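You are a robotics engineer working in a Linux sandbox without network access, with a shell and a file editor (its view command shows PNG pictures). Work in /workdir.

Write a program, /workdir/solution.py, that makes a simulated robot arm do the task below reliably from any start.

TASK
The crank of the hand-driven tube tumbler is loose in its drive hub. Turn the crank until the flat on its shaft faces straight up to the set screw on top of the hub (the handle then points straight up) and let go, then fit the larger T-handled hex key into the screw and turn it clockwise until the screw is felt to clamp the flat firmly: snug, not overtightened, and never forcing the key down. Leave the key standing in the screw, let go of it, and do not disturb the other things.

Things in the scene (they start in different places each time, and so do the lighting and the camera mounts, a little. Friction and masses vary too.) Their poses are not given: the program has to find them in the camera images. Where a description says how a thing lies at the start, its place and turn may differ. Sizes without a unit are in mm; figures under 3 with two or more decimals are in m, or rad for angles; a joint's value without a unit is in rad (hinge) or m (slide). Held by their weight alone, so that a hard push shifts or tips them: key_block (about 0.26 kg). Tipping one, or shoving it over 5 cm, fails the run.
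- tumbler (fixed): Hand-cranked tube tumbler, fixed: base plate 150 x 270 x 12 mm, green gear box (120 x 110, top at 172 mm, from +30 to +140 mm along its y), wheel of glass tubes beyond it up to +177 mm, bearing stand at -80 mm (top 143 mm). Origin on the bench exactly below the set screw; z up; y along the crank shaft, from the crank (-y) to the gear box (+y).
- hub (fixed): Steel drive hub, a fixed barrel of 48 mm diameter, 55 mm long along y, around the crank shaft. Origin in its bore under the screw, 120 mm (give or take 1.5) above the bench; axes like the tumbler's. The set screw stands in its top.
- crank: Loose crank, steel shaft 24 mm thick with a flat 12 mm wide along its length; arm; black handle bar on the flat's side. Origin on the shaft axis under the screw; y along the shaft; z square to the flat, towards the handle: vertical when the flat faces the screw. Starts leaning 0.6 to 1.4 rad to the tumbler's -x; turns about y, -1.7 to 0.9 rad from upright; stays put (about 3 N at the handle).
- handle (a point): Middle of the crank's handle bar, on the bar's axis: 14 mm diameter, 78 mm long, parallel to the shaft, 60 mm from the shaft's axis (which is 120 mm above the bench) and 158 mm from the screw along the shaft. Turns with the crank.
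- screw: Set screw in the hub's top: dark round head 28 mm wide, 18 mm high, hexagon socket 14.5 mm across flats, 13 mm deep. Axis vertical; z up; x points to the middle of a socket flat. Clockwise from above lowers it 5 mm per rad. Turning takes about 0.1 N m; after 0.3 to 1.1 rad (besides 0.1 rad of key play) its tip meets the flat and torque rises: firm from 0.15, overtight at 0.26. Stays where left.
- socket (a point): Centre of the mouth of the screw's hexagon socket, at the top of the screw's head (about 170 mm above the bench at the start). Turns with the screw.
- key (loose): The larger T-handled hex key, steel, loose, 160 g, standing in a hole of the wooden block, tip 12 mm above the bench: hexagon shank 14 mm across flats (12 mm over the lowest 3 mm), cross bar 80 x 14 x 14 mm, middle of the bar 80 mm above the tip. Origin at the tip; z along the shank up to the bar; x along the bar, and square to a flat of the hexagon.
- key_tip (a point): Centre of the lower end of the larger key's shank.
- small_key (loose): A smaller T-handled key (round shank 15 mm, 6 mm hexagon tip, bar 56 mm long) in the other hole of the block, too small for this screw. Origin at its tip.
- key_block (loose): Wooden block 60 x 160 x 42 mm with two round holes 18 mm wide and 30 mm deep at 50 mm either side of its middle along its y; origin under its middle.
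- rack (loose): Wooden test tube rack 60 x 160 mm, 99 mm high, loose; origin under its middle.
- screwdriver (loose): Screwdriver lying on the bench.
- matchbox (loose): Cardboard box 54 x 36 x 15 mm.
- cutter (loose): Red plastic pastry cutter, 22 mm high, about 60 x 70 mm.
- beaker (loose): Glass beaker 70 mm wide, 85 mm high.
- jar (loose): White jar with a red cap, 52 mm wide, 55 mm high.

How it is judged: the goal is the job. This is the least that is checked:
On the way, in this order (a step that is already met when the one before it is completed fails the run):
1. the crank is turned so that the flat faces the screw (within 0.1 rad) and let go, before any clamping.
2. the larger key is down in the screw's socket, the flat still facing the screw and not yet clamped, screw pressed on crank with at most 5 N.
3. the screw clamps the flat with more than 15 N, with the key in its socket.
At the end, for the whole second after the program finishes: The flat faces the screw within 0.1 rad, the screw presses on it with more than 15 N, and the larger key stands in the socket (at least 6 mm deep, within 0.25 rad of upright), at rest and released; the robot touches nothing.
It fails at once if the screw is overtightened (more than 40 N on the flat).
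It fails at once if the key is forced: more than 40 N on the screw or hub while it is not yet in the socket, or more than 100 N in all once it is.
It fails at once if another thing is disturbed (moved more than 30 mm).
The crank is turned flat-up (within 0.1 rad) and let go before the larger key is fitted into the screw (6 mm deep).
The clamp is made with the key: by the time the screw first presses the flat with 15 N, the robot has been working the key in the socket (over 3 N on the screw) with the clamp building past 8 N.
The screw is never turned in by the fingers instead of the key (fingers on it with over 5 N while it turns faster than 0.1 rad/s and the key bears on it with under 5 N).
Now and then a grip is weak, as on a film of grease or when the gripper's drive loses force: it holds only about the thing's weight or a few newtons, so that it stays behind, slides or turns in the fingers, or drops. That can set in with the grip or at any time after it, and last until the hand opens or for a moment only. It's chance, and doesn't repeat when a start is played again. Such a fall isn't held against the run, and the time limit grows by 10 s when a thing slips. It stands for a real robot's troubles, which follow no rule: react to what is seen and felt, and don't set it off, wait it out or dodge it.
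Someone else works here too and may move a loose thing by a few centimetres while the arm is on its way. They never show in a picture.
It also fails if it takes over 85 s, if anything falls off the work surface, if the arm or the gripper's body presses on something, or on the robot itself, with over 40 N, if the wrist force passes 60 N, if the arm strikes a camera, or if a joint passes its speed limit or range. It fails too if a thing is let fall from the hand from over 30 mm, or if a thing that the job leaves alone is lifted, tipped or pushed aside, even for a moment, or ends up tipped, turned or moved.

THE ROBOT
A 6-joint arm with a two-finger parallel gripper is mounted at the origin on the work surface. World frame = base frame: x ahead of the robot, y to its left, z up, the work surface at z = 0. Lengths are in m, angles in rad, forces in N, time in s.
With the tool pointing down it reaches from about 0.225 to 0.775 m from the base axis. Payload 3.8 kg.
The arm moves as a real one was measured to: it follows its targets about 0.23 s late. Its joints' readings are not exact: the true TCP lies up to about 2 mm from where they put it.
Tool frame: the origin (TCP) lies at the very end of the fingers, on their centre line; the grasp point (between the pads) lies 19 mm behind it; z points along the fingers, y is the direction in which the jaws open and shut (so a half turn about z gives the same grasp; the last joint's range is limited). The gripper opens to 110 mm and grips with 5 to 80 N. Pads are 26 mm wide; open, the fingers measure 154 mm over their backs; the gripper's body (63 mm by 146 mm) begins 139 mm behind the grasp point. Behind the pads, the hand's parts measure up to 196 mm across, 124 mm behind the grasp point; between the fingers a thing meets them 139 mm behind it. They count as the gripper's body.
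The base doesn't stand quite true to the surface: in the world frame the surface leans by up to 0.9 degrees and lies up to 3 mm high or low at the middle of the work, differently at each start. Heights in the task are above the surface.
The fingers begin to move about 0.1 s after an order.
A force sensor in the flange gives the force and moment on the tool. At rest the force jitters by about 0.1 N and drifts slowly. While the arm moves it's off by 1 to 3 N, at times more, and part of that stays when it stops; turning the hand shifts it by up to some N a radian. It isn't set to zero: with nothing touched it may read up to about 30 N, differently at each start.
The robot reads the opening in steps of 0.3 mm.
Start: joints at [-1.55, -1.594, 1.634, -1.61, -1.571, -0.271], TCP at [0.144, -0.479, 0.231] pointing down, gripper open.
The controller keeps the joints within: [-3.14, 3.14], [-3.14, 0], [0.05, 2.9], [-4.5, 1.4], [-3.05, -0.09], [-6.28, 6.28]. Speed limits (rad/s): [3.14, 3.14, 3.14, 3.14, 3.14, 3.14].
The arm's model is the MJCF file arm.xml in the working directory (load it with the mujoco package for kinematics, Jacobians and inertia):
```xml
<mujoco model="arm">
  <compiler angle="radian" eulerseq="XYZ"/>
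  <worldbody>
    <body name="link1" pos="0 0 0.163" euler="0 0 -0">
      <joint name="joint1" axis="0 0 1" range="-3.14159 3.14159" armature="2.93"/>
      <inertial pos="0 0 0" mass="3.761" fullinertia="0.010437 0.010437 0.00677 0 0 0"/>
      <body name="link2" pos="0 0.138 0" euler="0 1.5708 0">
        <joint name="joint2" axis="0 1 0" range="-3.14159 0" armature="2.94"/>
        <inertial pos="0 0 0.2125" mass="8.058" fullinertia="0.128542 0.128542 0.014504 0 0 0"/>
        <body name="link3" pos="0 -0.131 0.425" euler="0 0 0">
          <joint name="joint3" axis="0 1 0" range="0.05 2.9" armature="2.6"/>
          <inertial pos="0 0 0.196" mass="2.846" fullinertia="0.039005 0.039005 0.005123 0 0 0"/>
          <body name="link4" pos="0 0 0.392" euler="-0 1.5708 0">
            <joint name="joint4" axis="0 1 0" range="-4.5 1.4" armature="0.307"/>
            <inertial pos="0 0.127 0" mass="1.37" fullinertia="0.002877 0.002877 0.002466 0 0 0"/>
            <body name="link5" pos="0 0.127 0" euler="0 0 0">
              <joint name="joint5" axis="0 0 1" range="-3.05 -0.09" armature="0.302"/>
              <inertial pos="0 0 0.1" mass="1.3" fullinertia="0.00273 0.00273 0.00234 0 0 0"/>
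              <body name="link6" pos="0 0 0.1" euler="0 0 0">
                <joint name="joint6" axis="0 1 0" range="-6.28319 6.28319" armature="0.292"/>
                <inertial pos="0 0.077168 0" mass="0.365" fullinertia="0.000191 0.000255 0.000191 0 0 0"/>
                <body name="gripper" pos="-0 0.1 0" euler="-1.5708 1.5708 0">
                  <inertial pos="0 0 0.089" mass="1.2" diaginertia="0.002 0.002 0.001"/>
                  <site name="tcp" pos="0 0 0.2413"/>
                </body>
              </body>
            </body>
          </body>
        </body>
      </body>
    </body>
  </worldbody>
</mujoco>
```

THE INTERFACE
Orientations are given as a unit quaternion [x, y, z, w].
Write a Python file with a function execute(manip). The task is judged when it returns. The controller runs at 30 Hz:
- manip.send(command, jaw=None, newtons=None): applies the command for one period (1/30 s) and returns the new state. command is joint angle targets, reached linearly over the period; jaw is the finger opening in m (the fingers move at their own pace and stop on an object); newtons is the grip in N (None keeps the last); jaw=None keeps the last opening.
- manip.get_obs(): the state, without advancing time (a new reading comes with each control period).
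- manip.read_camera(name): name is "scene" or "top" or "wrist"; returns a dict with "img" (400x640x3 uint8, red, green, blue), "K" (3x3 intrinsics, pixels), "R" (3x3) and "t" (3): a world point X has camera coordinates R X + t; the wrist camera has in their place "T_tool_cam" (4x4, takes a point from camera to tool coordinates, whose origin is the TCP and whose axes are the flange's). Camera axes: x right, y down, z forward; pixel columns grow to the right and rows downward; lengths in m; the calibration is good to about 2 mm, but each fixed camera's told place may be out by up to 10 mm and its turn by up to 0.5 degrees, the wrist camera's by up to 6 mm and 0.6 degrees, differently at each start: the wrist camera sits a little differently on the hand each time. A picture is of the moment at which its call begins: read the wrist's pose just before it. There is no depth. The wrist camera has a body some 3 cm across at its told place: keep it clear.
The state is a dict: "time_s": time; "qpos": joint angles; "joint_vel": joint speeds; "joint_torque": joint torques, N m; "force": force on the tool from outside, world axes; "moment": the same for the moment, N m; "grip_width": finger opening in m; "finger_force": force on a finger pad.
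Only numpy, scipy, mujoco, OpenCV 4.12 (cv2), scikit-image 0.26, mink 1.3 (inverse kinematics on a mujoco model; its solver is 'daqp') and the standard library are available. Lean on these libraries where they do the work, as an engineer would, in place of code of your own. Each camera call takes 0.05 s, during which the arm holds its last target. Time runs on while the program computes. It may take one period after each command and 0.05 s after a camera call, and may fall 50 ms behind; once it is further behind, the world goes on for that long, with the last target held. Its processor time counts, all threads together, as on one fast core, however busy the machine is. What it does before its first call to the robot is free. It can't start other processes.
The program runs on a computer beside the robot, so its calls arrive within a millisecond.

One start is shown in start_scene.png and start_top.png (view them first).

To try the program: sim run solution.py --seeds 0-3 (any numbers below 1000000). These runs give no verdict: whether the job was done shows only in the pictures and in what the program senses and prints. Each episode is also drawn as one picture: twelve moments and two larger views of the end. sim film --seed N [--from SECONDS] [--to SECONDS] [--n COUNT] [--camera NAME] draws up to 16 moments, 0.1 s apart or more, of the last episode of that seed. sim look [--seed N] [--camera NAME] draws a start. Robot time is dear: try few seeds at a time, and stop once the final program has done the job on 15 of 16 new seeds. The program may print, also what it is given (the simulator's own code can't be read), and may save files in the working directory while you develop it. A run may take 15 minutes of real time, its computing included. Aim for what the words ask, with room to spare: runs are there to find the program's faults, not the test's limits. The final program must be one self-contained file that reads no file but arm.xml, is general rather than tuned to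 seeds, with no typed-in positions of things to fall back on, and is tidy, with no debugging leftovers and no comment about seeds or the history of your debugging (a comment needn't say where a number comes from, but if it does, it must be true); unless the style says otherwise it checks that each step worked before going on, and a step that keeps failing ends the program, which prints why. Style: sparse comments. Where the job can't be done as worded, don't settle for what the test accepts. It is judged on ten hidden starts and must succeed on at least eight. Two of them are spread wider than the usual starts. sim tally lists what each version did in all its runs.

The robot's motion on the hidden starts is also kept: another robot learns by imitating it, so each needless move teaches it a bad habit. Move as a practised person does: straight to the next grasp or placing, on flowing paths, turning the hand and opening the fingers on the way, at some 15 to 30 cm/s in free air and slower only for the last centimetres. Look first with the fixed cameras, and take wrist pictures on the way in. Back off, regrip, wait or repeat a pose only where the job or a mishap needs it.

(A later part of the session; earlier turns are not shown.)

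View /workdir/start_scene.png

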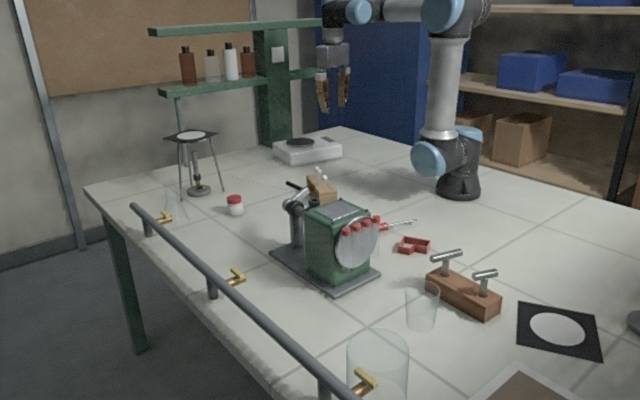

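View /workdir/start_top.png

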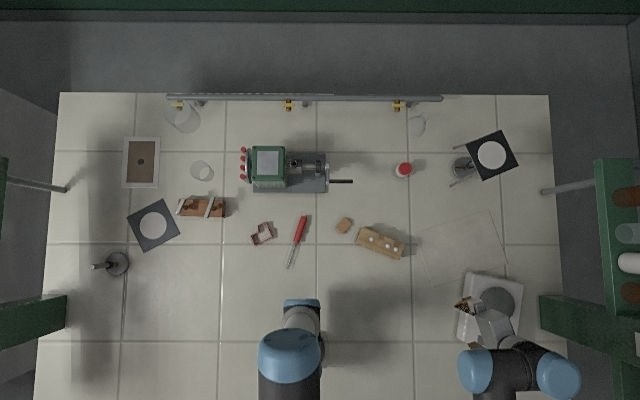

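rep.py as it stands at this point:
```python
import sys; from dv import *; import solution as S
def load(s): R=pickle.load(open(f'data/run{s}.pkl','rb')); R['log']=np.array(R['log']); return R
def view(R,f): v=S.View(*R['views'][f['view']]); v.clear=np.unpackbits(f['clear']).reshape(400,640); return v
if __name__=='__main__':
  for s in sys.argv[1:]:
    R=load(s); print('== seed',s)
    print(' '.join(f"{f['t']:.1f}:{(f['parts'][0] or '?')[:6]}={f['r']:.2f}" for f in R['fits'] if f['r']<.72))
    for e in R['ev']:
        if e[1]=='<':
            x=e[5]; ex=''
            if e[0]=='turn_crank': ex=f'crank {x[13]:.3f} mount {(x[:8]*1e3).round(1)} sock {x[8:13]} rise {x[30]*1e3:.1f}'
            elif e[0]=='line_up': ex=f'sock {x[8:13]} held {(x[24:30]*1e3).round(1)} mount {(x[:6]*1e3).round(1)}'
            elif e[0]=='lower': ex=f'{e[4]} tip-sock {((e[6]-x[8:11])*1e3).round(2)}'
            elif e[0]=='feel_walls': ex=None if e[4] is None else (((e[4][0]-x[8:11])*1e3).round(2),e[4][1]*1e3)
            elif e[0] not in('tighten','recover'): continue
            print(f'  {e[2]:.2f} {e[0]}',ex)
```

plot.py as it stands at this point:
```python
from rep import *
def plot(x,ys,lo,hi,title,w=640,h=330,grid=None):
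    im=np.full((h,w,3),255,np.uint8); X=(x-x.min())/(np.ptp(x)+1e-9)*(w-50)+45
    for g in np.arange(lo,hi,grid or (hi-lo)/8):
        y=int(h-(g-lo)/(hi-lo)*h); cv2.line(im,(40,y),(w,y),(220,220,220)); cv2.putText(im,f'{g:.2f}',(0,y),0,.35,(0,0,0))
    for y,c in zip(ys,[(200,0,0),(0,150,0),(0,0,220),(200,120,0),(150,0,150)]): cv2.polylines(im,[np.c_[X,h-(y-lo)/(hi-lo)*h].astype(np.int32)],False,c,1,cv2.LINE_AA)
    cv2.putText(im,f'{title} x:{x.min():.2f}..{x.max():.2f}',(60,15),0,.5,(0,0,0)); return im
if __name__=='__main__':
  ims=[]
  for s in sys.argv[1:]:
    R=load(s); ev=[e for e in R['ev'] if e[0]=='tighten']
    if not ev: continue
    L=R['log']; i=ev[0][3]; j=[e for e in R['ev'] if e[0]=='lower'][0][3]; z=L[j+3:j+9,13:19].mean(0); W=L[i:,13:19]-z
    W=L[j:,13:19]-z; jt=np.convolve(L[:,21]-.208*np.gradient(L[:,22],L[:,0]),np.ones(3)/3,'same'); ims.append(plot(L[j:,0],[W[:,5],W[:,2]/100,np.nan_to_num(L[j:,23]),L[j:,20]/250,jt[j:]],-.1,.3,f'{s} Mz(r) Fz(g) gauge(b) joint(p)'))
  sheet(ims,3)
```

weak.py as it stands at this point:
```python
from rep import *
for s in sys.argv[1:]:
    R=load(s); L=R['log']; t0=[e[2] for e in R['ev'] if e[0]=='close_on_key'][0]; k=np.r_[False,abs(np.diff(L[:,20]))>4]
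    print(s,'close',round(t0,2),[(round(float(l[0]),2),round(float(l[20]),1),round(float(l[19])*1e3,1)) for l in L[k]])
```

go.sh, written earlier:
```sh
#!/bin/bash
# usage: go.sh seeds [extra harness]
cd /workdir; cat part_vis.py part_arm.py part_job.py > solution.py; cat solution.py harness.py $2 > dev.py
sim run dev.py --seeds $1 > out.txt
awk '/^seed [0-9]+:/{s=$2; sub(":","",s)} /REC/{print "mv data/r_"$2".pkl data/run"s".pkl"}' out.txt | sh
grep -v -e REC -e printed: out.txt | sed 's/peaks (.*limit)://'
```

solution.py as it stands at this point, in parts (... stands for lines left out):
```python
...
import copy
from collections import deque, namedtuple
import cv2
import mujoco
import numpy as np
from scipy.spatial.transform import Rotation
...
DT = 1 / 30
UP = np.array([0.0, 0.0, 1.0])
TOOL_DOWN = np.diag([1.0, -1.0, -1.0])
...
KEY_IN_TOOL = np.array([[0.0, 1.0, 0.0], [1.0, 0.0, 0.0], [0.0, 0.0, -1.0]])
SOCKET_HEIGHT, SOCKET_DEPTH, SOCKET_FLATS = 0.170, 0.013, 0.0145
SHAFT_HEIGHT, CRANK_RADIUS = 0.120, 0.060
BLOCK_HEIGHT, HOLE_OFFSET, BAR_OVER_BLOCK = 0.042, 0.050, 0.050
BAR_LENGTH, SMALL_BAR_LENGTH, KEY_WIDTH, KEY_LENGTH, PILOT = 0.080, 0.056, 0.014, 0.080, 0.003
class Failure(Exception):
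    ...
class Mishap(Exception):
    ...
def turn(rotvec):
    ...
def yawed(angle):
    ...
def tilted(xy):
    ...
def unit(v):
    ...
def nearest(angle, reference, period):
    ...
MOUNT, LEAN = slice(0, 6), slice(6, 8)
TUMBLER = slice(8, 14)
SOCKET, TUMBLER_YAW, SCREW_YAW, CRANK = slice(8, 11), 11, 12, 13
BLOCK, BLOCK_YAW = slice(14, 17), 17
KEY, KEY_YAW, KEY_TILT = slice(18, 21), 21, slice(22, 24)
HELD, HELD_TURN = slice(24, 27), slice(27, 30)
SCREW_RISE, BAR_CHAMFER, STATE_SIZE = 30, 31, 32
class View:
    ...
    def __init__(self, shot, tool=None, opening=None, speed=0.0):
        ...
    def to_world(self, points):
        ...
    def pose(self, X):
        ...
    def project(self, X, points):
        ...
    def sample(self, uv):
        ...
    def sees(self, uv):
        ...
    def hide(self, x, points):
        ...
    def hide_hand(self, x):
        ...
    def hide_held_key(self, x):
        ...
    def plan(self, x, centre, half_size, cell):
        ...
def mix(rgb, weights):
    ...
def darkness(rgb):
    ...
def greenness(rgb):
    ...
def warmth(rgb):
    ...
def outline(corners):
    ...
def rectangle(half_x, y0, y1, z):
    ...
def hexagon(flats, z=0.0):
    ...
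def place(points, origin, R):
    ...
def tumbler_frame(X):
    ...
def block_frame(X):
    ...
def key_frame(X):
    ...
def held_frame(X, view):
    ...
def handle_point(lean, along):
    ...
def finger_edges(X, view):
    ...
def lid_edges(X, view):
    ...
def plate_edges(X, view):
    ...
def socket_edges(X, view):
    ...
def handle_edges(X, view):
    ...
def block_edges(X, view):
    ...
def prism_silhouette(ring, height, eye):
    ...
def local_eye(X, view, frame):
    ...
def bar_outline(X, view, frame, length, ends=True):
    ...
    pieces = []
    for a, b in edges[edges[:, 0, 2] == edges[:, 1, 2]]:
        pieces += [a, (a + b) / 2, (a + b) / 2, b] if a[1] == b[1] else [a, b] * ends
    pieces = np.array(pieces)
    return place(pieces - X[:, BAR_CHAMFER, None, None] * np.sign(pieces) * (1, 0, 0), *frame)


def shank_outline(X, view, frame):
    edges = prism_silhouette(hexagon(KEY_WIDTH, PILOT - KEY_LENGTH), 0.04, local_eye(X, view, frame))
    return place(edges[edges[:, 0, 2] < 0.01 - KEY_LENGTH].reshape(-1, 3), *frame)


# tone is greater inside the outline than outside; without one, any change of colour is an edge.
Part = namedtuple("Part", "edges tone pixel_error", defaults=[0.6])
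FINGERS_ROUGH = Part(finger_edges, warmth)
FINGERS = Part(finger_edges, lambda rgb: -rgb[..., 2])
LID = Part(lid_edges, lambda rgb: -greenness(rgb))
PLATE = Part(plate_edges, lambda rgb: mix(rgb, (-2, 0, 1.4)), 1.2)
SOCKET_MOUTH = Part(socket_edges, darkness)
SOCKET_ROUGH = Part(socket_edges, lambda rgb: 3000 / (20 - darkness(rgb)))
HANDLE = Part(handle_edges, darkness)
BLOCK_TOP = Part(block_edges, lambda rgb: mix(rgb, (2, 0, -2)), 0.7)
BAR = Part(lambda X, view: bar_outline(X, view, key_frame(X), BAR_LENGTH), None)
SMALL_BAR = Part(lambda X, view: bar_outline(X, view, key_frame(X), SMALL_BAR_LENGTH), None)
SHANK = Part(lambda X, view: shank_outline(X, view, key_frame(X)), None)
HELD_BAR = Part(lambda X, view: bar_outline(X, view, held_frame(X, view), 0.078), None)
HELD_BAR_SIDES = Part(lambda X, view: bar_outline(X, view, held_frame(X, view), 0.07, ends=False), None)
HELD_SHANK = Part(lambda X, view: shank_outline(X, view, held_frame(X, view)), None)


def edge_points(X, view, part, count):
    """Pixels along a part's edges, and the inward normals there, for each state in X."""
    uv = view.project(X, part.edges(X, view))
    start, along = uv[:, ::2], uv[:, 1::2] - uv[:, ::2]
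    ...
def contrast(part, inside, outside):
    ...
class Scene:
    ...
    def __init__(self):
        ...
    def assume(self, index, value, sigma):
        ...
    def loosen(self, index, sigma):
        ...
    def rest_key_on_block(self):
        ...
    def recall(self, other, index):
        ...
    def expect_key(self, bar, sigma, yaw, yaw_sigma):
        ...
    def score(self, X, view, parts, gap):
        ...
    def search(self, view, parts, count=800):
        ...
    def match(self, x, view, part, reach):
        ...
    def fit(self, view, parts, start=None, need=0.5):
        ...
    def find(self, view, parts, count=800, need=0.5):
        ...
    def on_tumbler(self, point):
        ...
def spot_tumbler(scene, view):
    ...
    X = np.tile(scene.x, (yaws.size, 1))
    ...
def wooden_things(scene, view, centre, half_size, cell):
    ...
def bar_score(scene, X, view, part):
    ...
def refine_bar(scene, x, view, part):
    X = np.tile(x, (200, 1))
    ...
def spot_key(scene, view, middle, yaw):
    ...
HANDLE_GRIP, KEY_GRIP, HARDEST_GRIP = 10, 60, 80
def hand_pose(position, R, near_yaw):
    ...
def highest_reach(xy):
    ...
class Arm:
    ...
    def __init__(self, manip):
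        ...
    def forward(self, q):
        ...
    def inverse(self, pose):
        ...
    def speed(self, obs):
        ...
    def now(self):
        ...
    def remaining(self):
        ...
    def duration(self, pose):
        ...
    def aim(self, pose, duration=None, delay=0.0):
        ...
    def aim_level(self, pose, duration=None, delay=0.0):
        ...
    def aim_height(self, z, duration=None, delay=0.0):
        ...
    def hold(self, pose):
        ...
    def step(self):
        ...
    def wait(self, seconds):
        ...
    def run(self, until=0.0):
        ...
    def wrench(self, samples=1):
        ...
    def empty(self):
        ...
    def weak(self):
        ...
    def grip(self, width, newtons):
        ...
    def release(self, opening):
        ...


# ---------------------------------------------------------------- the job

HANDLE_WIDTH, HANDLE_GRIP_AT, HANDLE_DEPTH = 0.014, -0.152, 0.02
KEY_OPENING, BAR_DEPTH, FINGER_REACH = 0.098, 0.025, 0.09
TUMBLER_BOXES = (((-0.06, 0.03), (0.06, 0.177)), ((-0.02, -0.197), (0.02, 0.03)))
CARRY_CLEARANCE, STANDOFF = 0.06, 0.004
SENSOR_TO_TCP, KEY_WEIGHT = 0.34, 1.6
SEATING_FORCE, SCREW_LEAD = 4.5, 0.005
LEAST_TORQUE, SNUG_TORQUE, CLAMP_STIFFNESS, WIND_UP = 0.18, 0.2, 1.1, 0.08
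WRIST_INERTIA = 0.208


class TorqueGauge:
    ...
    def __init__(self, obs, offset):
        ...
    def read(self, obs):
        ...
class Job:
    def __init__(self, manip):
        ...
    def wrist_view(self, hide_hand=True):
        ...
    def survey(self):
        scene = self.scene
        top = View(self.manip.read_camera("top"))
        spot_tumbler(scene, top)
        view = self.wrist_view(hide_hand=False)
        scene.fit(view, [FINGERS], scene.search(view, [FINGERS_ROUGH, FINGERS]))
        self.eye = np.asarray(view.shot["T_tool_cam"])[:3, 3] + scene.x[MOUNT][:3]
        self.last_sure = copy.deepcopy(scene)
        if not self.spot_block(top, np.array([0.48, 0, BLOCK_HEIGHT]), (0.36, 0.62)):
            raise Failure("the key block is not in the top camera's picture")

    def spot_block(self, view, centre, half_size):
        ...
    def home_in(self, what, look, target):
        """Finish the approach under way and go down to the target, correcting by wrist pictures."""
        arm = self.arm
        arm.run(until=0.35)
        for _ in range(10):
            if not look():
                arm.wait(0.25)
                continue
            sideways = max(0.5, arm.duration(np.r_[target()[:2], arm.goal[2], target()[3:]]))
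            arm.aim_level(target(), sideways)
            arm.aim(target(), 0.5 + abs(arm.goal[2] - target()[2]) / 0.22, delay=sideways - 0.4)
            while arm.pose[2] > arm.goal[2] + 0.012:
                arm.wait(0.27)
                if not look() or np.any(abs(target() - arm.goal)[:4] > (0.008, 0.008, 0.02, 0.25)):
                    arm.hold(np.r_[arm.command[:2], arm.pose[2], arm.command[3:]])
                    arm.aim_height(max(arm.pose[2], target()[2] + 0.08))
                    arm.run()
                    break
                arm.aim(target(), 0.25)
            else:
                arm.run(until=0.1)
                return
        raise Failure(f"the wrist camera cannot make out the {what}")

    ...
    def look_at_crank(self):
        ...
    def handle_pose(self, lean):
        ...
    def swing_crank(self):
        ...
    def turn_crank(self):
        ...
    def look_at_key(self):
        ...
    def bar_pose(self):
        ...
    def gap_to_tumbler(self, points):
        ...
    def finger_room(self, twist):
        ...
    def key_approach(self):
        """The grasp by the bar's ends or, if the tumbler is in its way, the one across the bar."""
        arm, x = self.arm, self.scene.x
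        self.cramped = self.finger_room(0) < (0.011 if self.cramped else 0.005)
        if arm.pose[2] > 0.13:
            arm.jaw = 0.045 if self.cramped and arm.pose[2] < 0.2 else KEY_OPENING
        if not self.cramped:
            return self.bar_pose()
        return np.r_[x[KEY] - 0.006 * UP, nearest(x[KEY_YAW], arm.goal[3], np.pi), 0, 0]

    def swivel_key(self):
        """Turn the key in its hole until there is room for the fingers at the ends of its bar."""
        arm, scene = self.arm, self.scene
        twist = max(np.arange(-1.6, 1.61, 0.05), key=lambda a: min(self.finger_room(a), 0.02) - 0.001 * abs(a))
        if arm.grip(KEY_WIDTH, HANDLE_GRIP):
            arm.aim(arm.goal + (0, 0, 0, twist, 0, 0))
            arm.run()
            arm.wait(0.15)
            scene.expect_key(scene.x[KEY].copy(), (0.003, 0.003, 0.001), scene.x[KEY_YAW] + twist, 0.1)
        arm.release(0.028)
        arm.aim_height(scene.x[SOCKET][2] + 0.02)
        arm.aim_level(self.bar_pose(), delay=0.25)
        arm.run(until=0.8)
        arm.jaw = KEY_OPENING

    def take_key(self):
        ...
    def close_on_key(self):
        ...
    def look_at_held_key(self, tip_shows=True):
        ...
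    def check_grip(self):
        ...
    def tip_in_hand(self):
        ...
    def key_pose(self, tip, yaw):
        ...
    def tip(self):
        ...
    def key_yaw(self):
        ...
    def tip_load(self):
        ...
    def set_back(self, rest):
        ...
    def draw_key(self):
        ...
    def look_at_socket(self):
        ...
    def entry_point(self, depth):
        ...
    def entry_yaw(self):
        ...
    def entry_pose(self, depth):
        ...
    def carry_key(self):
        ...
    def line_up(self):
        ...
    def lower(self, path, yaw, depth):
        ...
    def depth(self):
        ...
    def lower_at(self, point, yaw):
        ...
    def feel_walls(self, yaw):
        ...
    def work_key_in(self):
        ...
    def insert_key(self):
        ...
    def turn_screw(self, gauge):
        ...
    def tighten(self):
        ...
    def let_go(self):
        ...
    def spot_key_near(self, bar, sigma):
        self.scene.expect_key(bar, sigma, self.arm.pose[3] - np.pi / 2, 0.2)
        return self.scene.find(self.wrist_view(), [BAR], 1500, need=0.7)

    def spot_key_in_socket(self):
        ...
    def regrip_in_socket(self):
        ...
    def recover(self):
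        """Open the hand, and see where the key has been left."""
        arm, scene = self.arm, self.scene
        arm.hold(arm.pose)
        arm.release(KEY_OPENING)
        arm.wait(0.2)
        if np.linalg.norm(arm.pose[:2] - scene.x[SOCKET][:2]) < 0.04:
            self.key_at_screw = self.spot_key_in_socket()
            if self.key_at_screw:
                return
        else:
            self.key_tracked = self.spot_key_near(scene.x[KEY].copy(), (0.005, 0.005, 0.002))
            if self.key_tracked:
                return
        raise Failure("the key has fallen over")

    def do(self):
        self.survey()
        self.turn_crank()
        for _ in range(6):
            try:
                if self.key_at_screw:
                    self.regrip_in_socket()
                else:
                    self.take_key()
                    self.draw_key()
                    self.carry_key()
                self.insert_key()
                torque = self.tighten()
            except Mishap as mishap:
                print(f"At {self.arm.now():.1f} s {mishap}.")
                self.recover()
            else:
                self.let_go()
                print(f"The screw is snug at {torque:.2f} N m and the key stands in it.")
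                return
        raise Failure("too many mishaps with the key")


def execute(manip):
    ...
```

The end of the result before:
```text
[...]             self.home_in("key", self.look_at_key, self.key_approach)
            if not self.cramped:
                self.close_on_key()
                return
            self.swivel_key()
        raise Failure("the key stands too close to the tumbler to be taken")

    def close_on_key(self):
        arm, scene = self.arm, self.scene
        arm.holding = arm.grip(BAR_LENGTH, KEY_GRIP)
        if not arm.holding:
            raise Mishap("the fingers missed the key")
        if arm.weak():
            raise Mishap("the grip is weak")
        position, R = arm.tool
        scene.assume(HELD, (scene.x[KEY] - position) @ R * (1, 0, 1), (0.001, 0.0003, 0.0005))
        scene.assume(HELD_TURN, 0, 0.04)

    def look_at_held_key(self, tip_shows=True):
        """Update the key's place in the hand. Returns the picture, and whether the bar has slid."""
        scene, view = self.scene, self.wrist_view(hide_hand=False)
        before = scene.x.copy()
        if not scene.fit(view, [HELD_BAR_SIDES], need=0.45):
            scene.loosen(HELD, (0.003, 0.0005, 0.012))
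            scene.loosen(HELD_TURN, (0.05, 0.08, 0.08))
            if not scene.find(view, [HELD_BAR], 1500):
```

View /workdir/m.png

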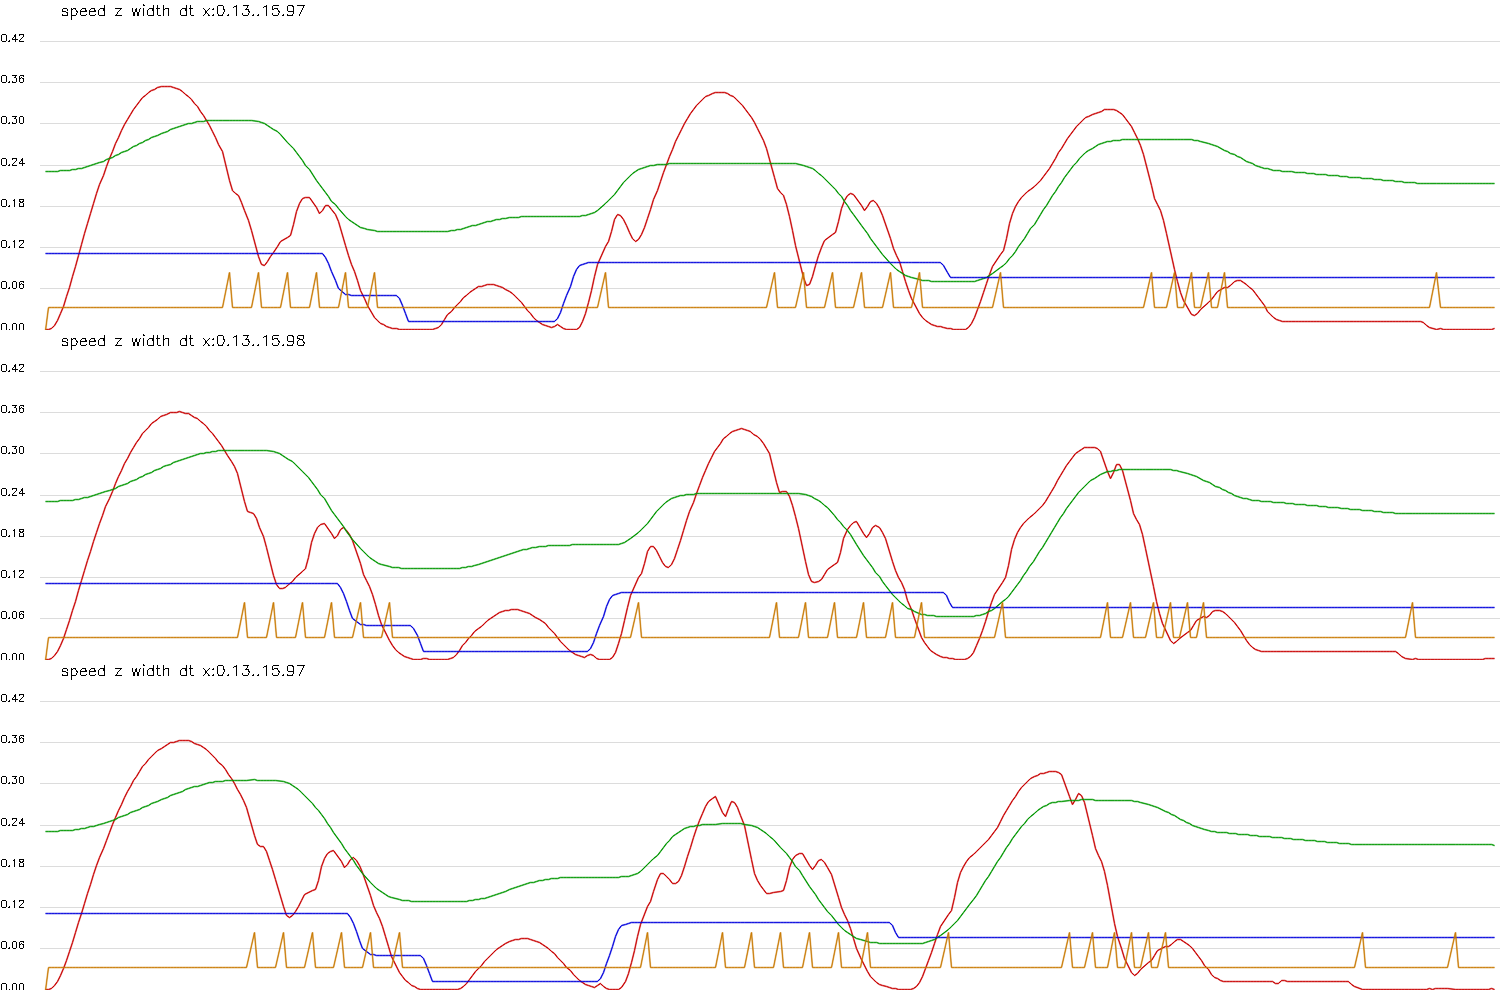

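```bash
cd /workdir; export OMP_NUM_THREADS=1; python - <<'E'
def rep(a,b):
    global s
    assert a in s,a
    s=s.replace(a,b)
s=open('part_arm.py').read()
rep("/ 0.28,","/ 0.235,")
open('part_arm.py','w').write(s)
s=open('part_vis.py').read()
rep('SHANK = Part(lambda X, view: shank_outline(X, view, key_frame(X)), None)\n','')
rep('''def shank_outline(X, view, frame):
''','''def held_shank_edges(X, view):
    frame = held_frame(X, view)
''')
rep("Part(lambda X, view: shank_outline(X, view, held_frame(X, view)), None)","Part(held_shank_edges, None)")
open('part_vis.py','w').write(s)
s=open('part_job.py').read()
rep("        scene.fit(view, [FINGERS], scene.search(view, [FINGERS_ROUGH, FINGERS]))\n","        if not scene.fit(view, [FINGERS], scene.search(view, [FINGERS_ROUGH, FINGERS])):\n            print(\"The fingers were not made out; using the wrist camera's told mount.\")\n")
rep("target()[2] + 0.08))","target()[2] + 0.08, ABOVE_TUMBLER))")
rep("arm.aim_height(scene.x[SOCKET][2] + 0.02)","arm.aim_height(ABOVE_TUMBLER)")
rep("CARRY_CLEARANCE, STANDOFF = 0.06,","ABOVE_TUMBLER, CARRY_CLEARANCE, STANDOFF = 0.2, 0.06,")
rep('''        self.cramped = self.finger_room(0) < (0.011 if self.cramped else 0.005)
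        if arm.pose[2] > 0.13:
''','''        if arm.pose[2] > 0.13:
            self.cramped = self.finger_room(0) < (0.011 if self.cramped else 0.005)
''')
a=s.index("        if np.linalg.norm(arm.pose[:2] - scene.x[SOCKET][:2]) < 0.04"); b=s.index("    def do(self)")
s=s[:a]+'''        if np.linalg.norm(arm.pose[:2] - scene.x[SOCKET][:2]) < 0.04:
            self.key_at_screw = any(self.spot_key_in_socket() for _ in range(3))
            if not self.key_at_screw:
                raise Failure("the key has fallen off the screw")
        elif np.linalg.norm(arm.pose[:2] - scene.x[KEY][:2]) < 0.04:
            self.key_tracked = self.spot_key_near(scene.x[KEY].copy(), (0.005, 0.005, 0.002))
            if not self.key_tracked:
                arm.aim_height(max(arm.goal[2], ABOVE_TUMBLER))
                arm.run()
        else:
            raise Failure("the key has dropped on the way")

'''+s[b:]
rep("[BAR], 1500, need=0.7)","[BAR], 1500, need=0.62)")
open('part_job.py','w').write(s)
E
cat > x3.py <<'E'
_wv=Job.wrist_view; _lk=Job.look_at_key; _st=dict(on=False,done=False)
def _w(self,hide_hand=True):
    v=_wv(self,hide_hand)
    if _st['on']: v.tool=(v.tool[0]+np.array([.025,-.02,0]),v.tool[1])
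    return v
def _l(self):
    _st['done']|=self.arm.pose[2]<.19; _st['on']=not _st['done']; r=_lk(self); _st['on']=False; print(round(self.arm.now(),1),self.arm.pose[:3],self.scene.x[KEY],round(float(r),2)); return r
Job.wrist_view=_w; Job.look_at_key=_l
E
./go.sh 7 x3.py; ./go.sh 200-207 | grep -v drawn; md5sum solution.py; S=$(seq 200 207); python rep.py $S | grep -v -e line_up -e tighten; python plot.py $S; python weak.py $S
```

View /workdir/m.png

```text
seed 7: ran (25.5 s)
   {'wrist_N': 8.96, 'joint_speed': 0.28}
    7.6 [ 0.455  -0.3928  0.241 ] [ 0.4441 -0.4823  0.0877] 1.0
    7.9 [ 0.4329 -0.4481  0.2406] [ 0.4441 -0.4824  0.0874] 0.97
    8.2 [ 0.4396 -0.4767  0.2194] [ 0.4443 -0.4825  0.0872] 0.86
    8.6 [ 0.4442 -0.4826  0.1664] [ 0.4194 -0.4621  0.0859] 1.0
    9.1 [ 0.4444 -0.4828  0.1854] [ 0.4195 -0.4622  0.0861] 1.0
    9.4 [ 0.4416 -0.4804  0.1983] [ 0.4194 -0.4622  0.0862] 0.97
    9.7 [ 0.4257 -0.4675  0.1784] [ 0.4194 -0.4625  0.0861] 0.86
    10.1 [ 0.4202 -0.4632  0.1282] [ 0.4195 -0.4627  0.086 ] 1.0
    10.4 [ 0.4196 -0.4628  0.0796] [ 0.4196 -0.4627  0.0861] 0.89
    10.7 [ 0.4195 -0.4626  0.0625] [ 0.4198 -0.4629  0.0866] 0.94
    The screw is snug at 0.21 N m and the key stands in it.
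seed 7 drawn, picture: /workdir/pics/film_48_7.png
1 run
seed 200: ran (24.45 s)
   {'wrist_N': 16.33, 'joint_speed': 0.28}
    The screw is snug at 0.21 N m and the key stands in it.
seed 201: ran (22.08 s)
   {'wrist_N': 10.88, 'joint_speed': 0.28}
    The screw is snug at 0.21 N m and the key stands in it.
seed 202: ran (42.93 s, 0.07 s of it while the program computed)
   {'wrist_N': 7.91, 'joint_speed': 0.27}
    At 9.8 s the grip gave way on lifting the key.
    Stopped: the key would not go into the socket.
seed 203: ran (25.62 s)
   {'wrist_N': 7.51, 'joint_speed': 0.26}
    The screw is snug at 0.21 N m and the key stands in it.
seed 204: ran (21.62 s)
   {'wrist_N': 11.18, 'joint_speed': 0.29}
    The screw is snug at 0.20 N m and the key stands in it.
seed 205: ran (23.98 s)
   {'wrist_N': 8.85, 'joint_speed': 0.27}
    At 10.7 s the grip gave way on lifting the key.
    The screw is snug at 0.21 N m and the key stands in it.
seed 206: ran (22.63 s)
   {'wrist_N': 9.38, 'joint_speed': 0.28}
    The screw is snug at 0.22 N m and the key stands in it.
seed 207: ran (22.13 s)
   {'wrist_N': 12.34, 'joint_speed': 0.27}
    The screw is snug at 0.21 N m and the key stands in it.
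8 run
d02682c3b2a315be5075b98fed13b512  solution.py
== seed 200
10.2:BAR=0.67 10.6:BAR=0.00 10.6:BAR=0.69 10.9:BAR=0.00
  7.43 turn_crank crank 0.008 mount [ 2.4 -0.1 -1.2  3.6 -3.2 -6.5 -8.8  0.3] sock [ 0.6809  0.015   0.1719 -0.1294 -0.1228] rise -0.8
  17.58 lower True tip-sock [  0.05   0.03 -10.7 ]
== seed 201
9.1:BLOCK_=0.67 9.4:BLOCK_=0.61 10.0:BLOCK_=0.67 10.3:BLOCK_=0.67
  6.45 turn_crank crank 0.005 mount [ -1.3  -0.8  -1.   -6.    2.8 -12.9   0.4  -8.9] sock [0.5602 0.0372 0.167  0.0266 0.9932] rise -1.6
  16.47 lower True tip-sock [  0.29   0.18 -14.66]
== seed 202
7.2:BLOCK_=0.65 8.2:BLOCK_=0.69 13.2:SOCKET=0.00
  6.48 turn_crank crank 0.007 mount [-4.9 -2.4 -1.2 -4.1  1.8 -4.8 -2.5 -0.2] sock [ 0.5219 -0.0467  0.167   0.0675  0.9398] rise -0.3
  10.28 recover 
  15.28 lower False tip-sock [ 0.17 -0.29 -1.86]
  17.78 feel_walls (array([-0.27, -0.54, -0.36]), np.float64(1.8520044721206175))
  18.50 lower False tip-sock [-0.16 -0.72 -1.74]
  19.32 lower False tip-sock [-0.14 -0.66 -1.67]
  20.13 lower False tip-sock [-0.17 -0.66 -1.61]
  21.08 lower False tip-sock [-0.16 -0.69 -1.53]
  22.03 lower False tip-sock [-0.18 -0.65 -1.54]
  24.57 lower False tip-sock [ 0.2  -0.49 -0.68]
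  27.10 feel_walls (array([-0.28, -0.83,  0.82]), np.float64(1.891549997286667))
  27.82 lower False tip-sock [-0.18 -0.99 -0.66]
  28.63 lower False tip-sock [-0.17 -0.94 -0.6 ]
  29.45 lower False tip-sock [-0.2  -0.93 -0.59]
  30.43 lower False tip-sock [-0.1  -1.   -0.69]
  31.38 lower False tip-sock [-0.22 -0.92 -0.52]
  33.92 lower False tip-sock [ 0.13 -0.45 -0.8 ]
  36.45 feel_walls (array([-0.23, -0.71,  0.7 ]), np.float64(1.8944271897233775))
  37.17 lower False tip-sock [-0.15 -0.85 -0.81]
  38.02 lower False tip-sock [-0.06 -0.87 -0.92]
  38.83 lower False tip-sock [-0.14 -0.8  -0.74]
  39.78 lower False tip-sock [-0.16 -0.79 -0.65]
  40.77 lower False tip-sock [-0.12 -0.82 -0.84]
== seed 203
9.2:BAR=0.67 9.6:BAR=0.00 9.6:BAR=0.64 9.9:BAR=0.69 10.2:BAR=0.67 10.5:BAR=0.00 12.9:BLOCK_=0.69
  6.68 turn_crank crank 0.007 mount [-1.9  1.9 -4.4  1.3  3.1 -6.6 -7.7 -8.9] sock [ 0.6948 -0.0825  0.1724 -0.119   0.8643] rise -0.0
  18.98 lower True tip-sock [  0.14   0.04 -11.59]
== seed 204
8.3:BLOCK_=0.69 13.0:HELD_S=0.00 13.0:SOCKET=0.00 13.2:SOCKET=0.00
  6.45 turn_crank crank 0.004 mount [-0.6 -1.3 -0.9 -2.1 -1.9 -8.4  1.4 -9. ] sock [ 0.5676  0.0656  0.172  -0.1134 -0.1514] rise -0.6
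  16.17 lower True tip-sock [  0.17   0.11 -14.71]
== seed 205
11.3:BLOCK_=0.69 14.6:SOCKET=0.00
  6.88 turn_crank crank 0.011 mount [ 3.8 -2.3  3.1 -2.3  2.6 -9.4 -6.9 -4.4] sock [ 0.6931 -0.0476  0.1706 -0.1341 -0.1731] rise -0.6
  11.25 recover 
  17.62 lower True tip-sock [  0.09   0.07 -13.  ]
== seed 206
3.5:HANDLE=0.69 8.6:BLOCK_=0.69 8.9:BLOCK_=0.61 12.4:SOCKET=0.00
  6.82 turn_crank crank 0.003 mount [ 1.4  0.2 -0.8 -1.4  0.3 -4.5 -7.2 -8.8] sock [ 0.6355  0.0545  0.1692 -0.0772 -0.1091] rise -0.8
  15.30 lower True tip-sock [  0.27   0.11 -11.63]
== seed 207
2.3:HANDLE=0.65 2.6:HANDLE=0.67 9.2:BLOCK_=0.69 12.0:HELD_S=0.70 12.0:SOCKET=0.00 12.3:SOCKET=0.00 15.9:HELD_B=0.71
  6.52 turn_crank crank 0.006 mount [  4.1  -2.4   1.7   0.2   6.4 -16.7  -5.7  -7.1] sock [ 0.535   0.0597  0.1715  0.0246 -0.0004] rise -0.3
  14.97 lower True tip-sock [  0.17  -0.01 -11.52]
200 close 11.73 [(4.92, 10.0, 11.7), (6.95, 0.0, 16.4), (11.93, 60.0, 76.7), (22.13, 0.0, 81.7)]
201 close 10.55 [(4.43, 10.0, 11.7), (5.97, 0.0, 16.4), (10.75, 60.0, 76.7), (19.77, 0.0, 81.7)]
202 close 9.02 [(4.03, 10.0, 11.7), (6.0, 0.0, 16.4), (9.22, 60.0, 76.7), (9.42, 18.7, 76.0), (9.45, 7.1, 78.4), (9.9, 0.0, 83.8), (11.1, 61.0, 74.0)]
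203 close 13.13 [(4.57, 10.0, 11.7), (6.2, 0.0, 16.4), (13.33, 60.0, 76.7), (23.3, 0.0, 81.7)]
204 close 9.78 [(4.5, 10.0, 11.7), (5.97, 0.0, 16.4), (9.98, 60.2, 76.7), (19.3, 0.0, 81.7)]
205 close 9.95 [(4.57, 10.0, 11.7), (6.4, 0.0, 16.4), (10.15, 60.0, 76.7), (10.38, 25.1, 75.4), (10.42, 12.2, 77.4), (10.87, 0.0, 82.7), (12.07, 61.0, 74.0), (21.67, 6.6, 77.1), (21.7, 0.0, 86.1)]
206 close 9.72 [(4.67, 10.0, 11.7), (6.33, 0.0, 16.4), (9.92, 60.0, 76.7), (20.32, 0.0, 81.7)]
207 close 9.38 [(4.37, 10.0, 11.7), (6.03, 0.0, 16.4), (9.58, 60.1, 76.7), (19.82, 0.0, 81.7)]
```

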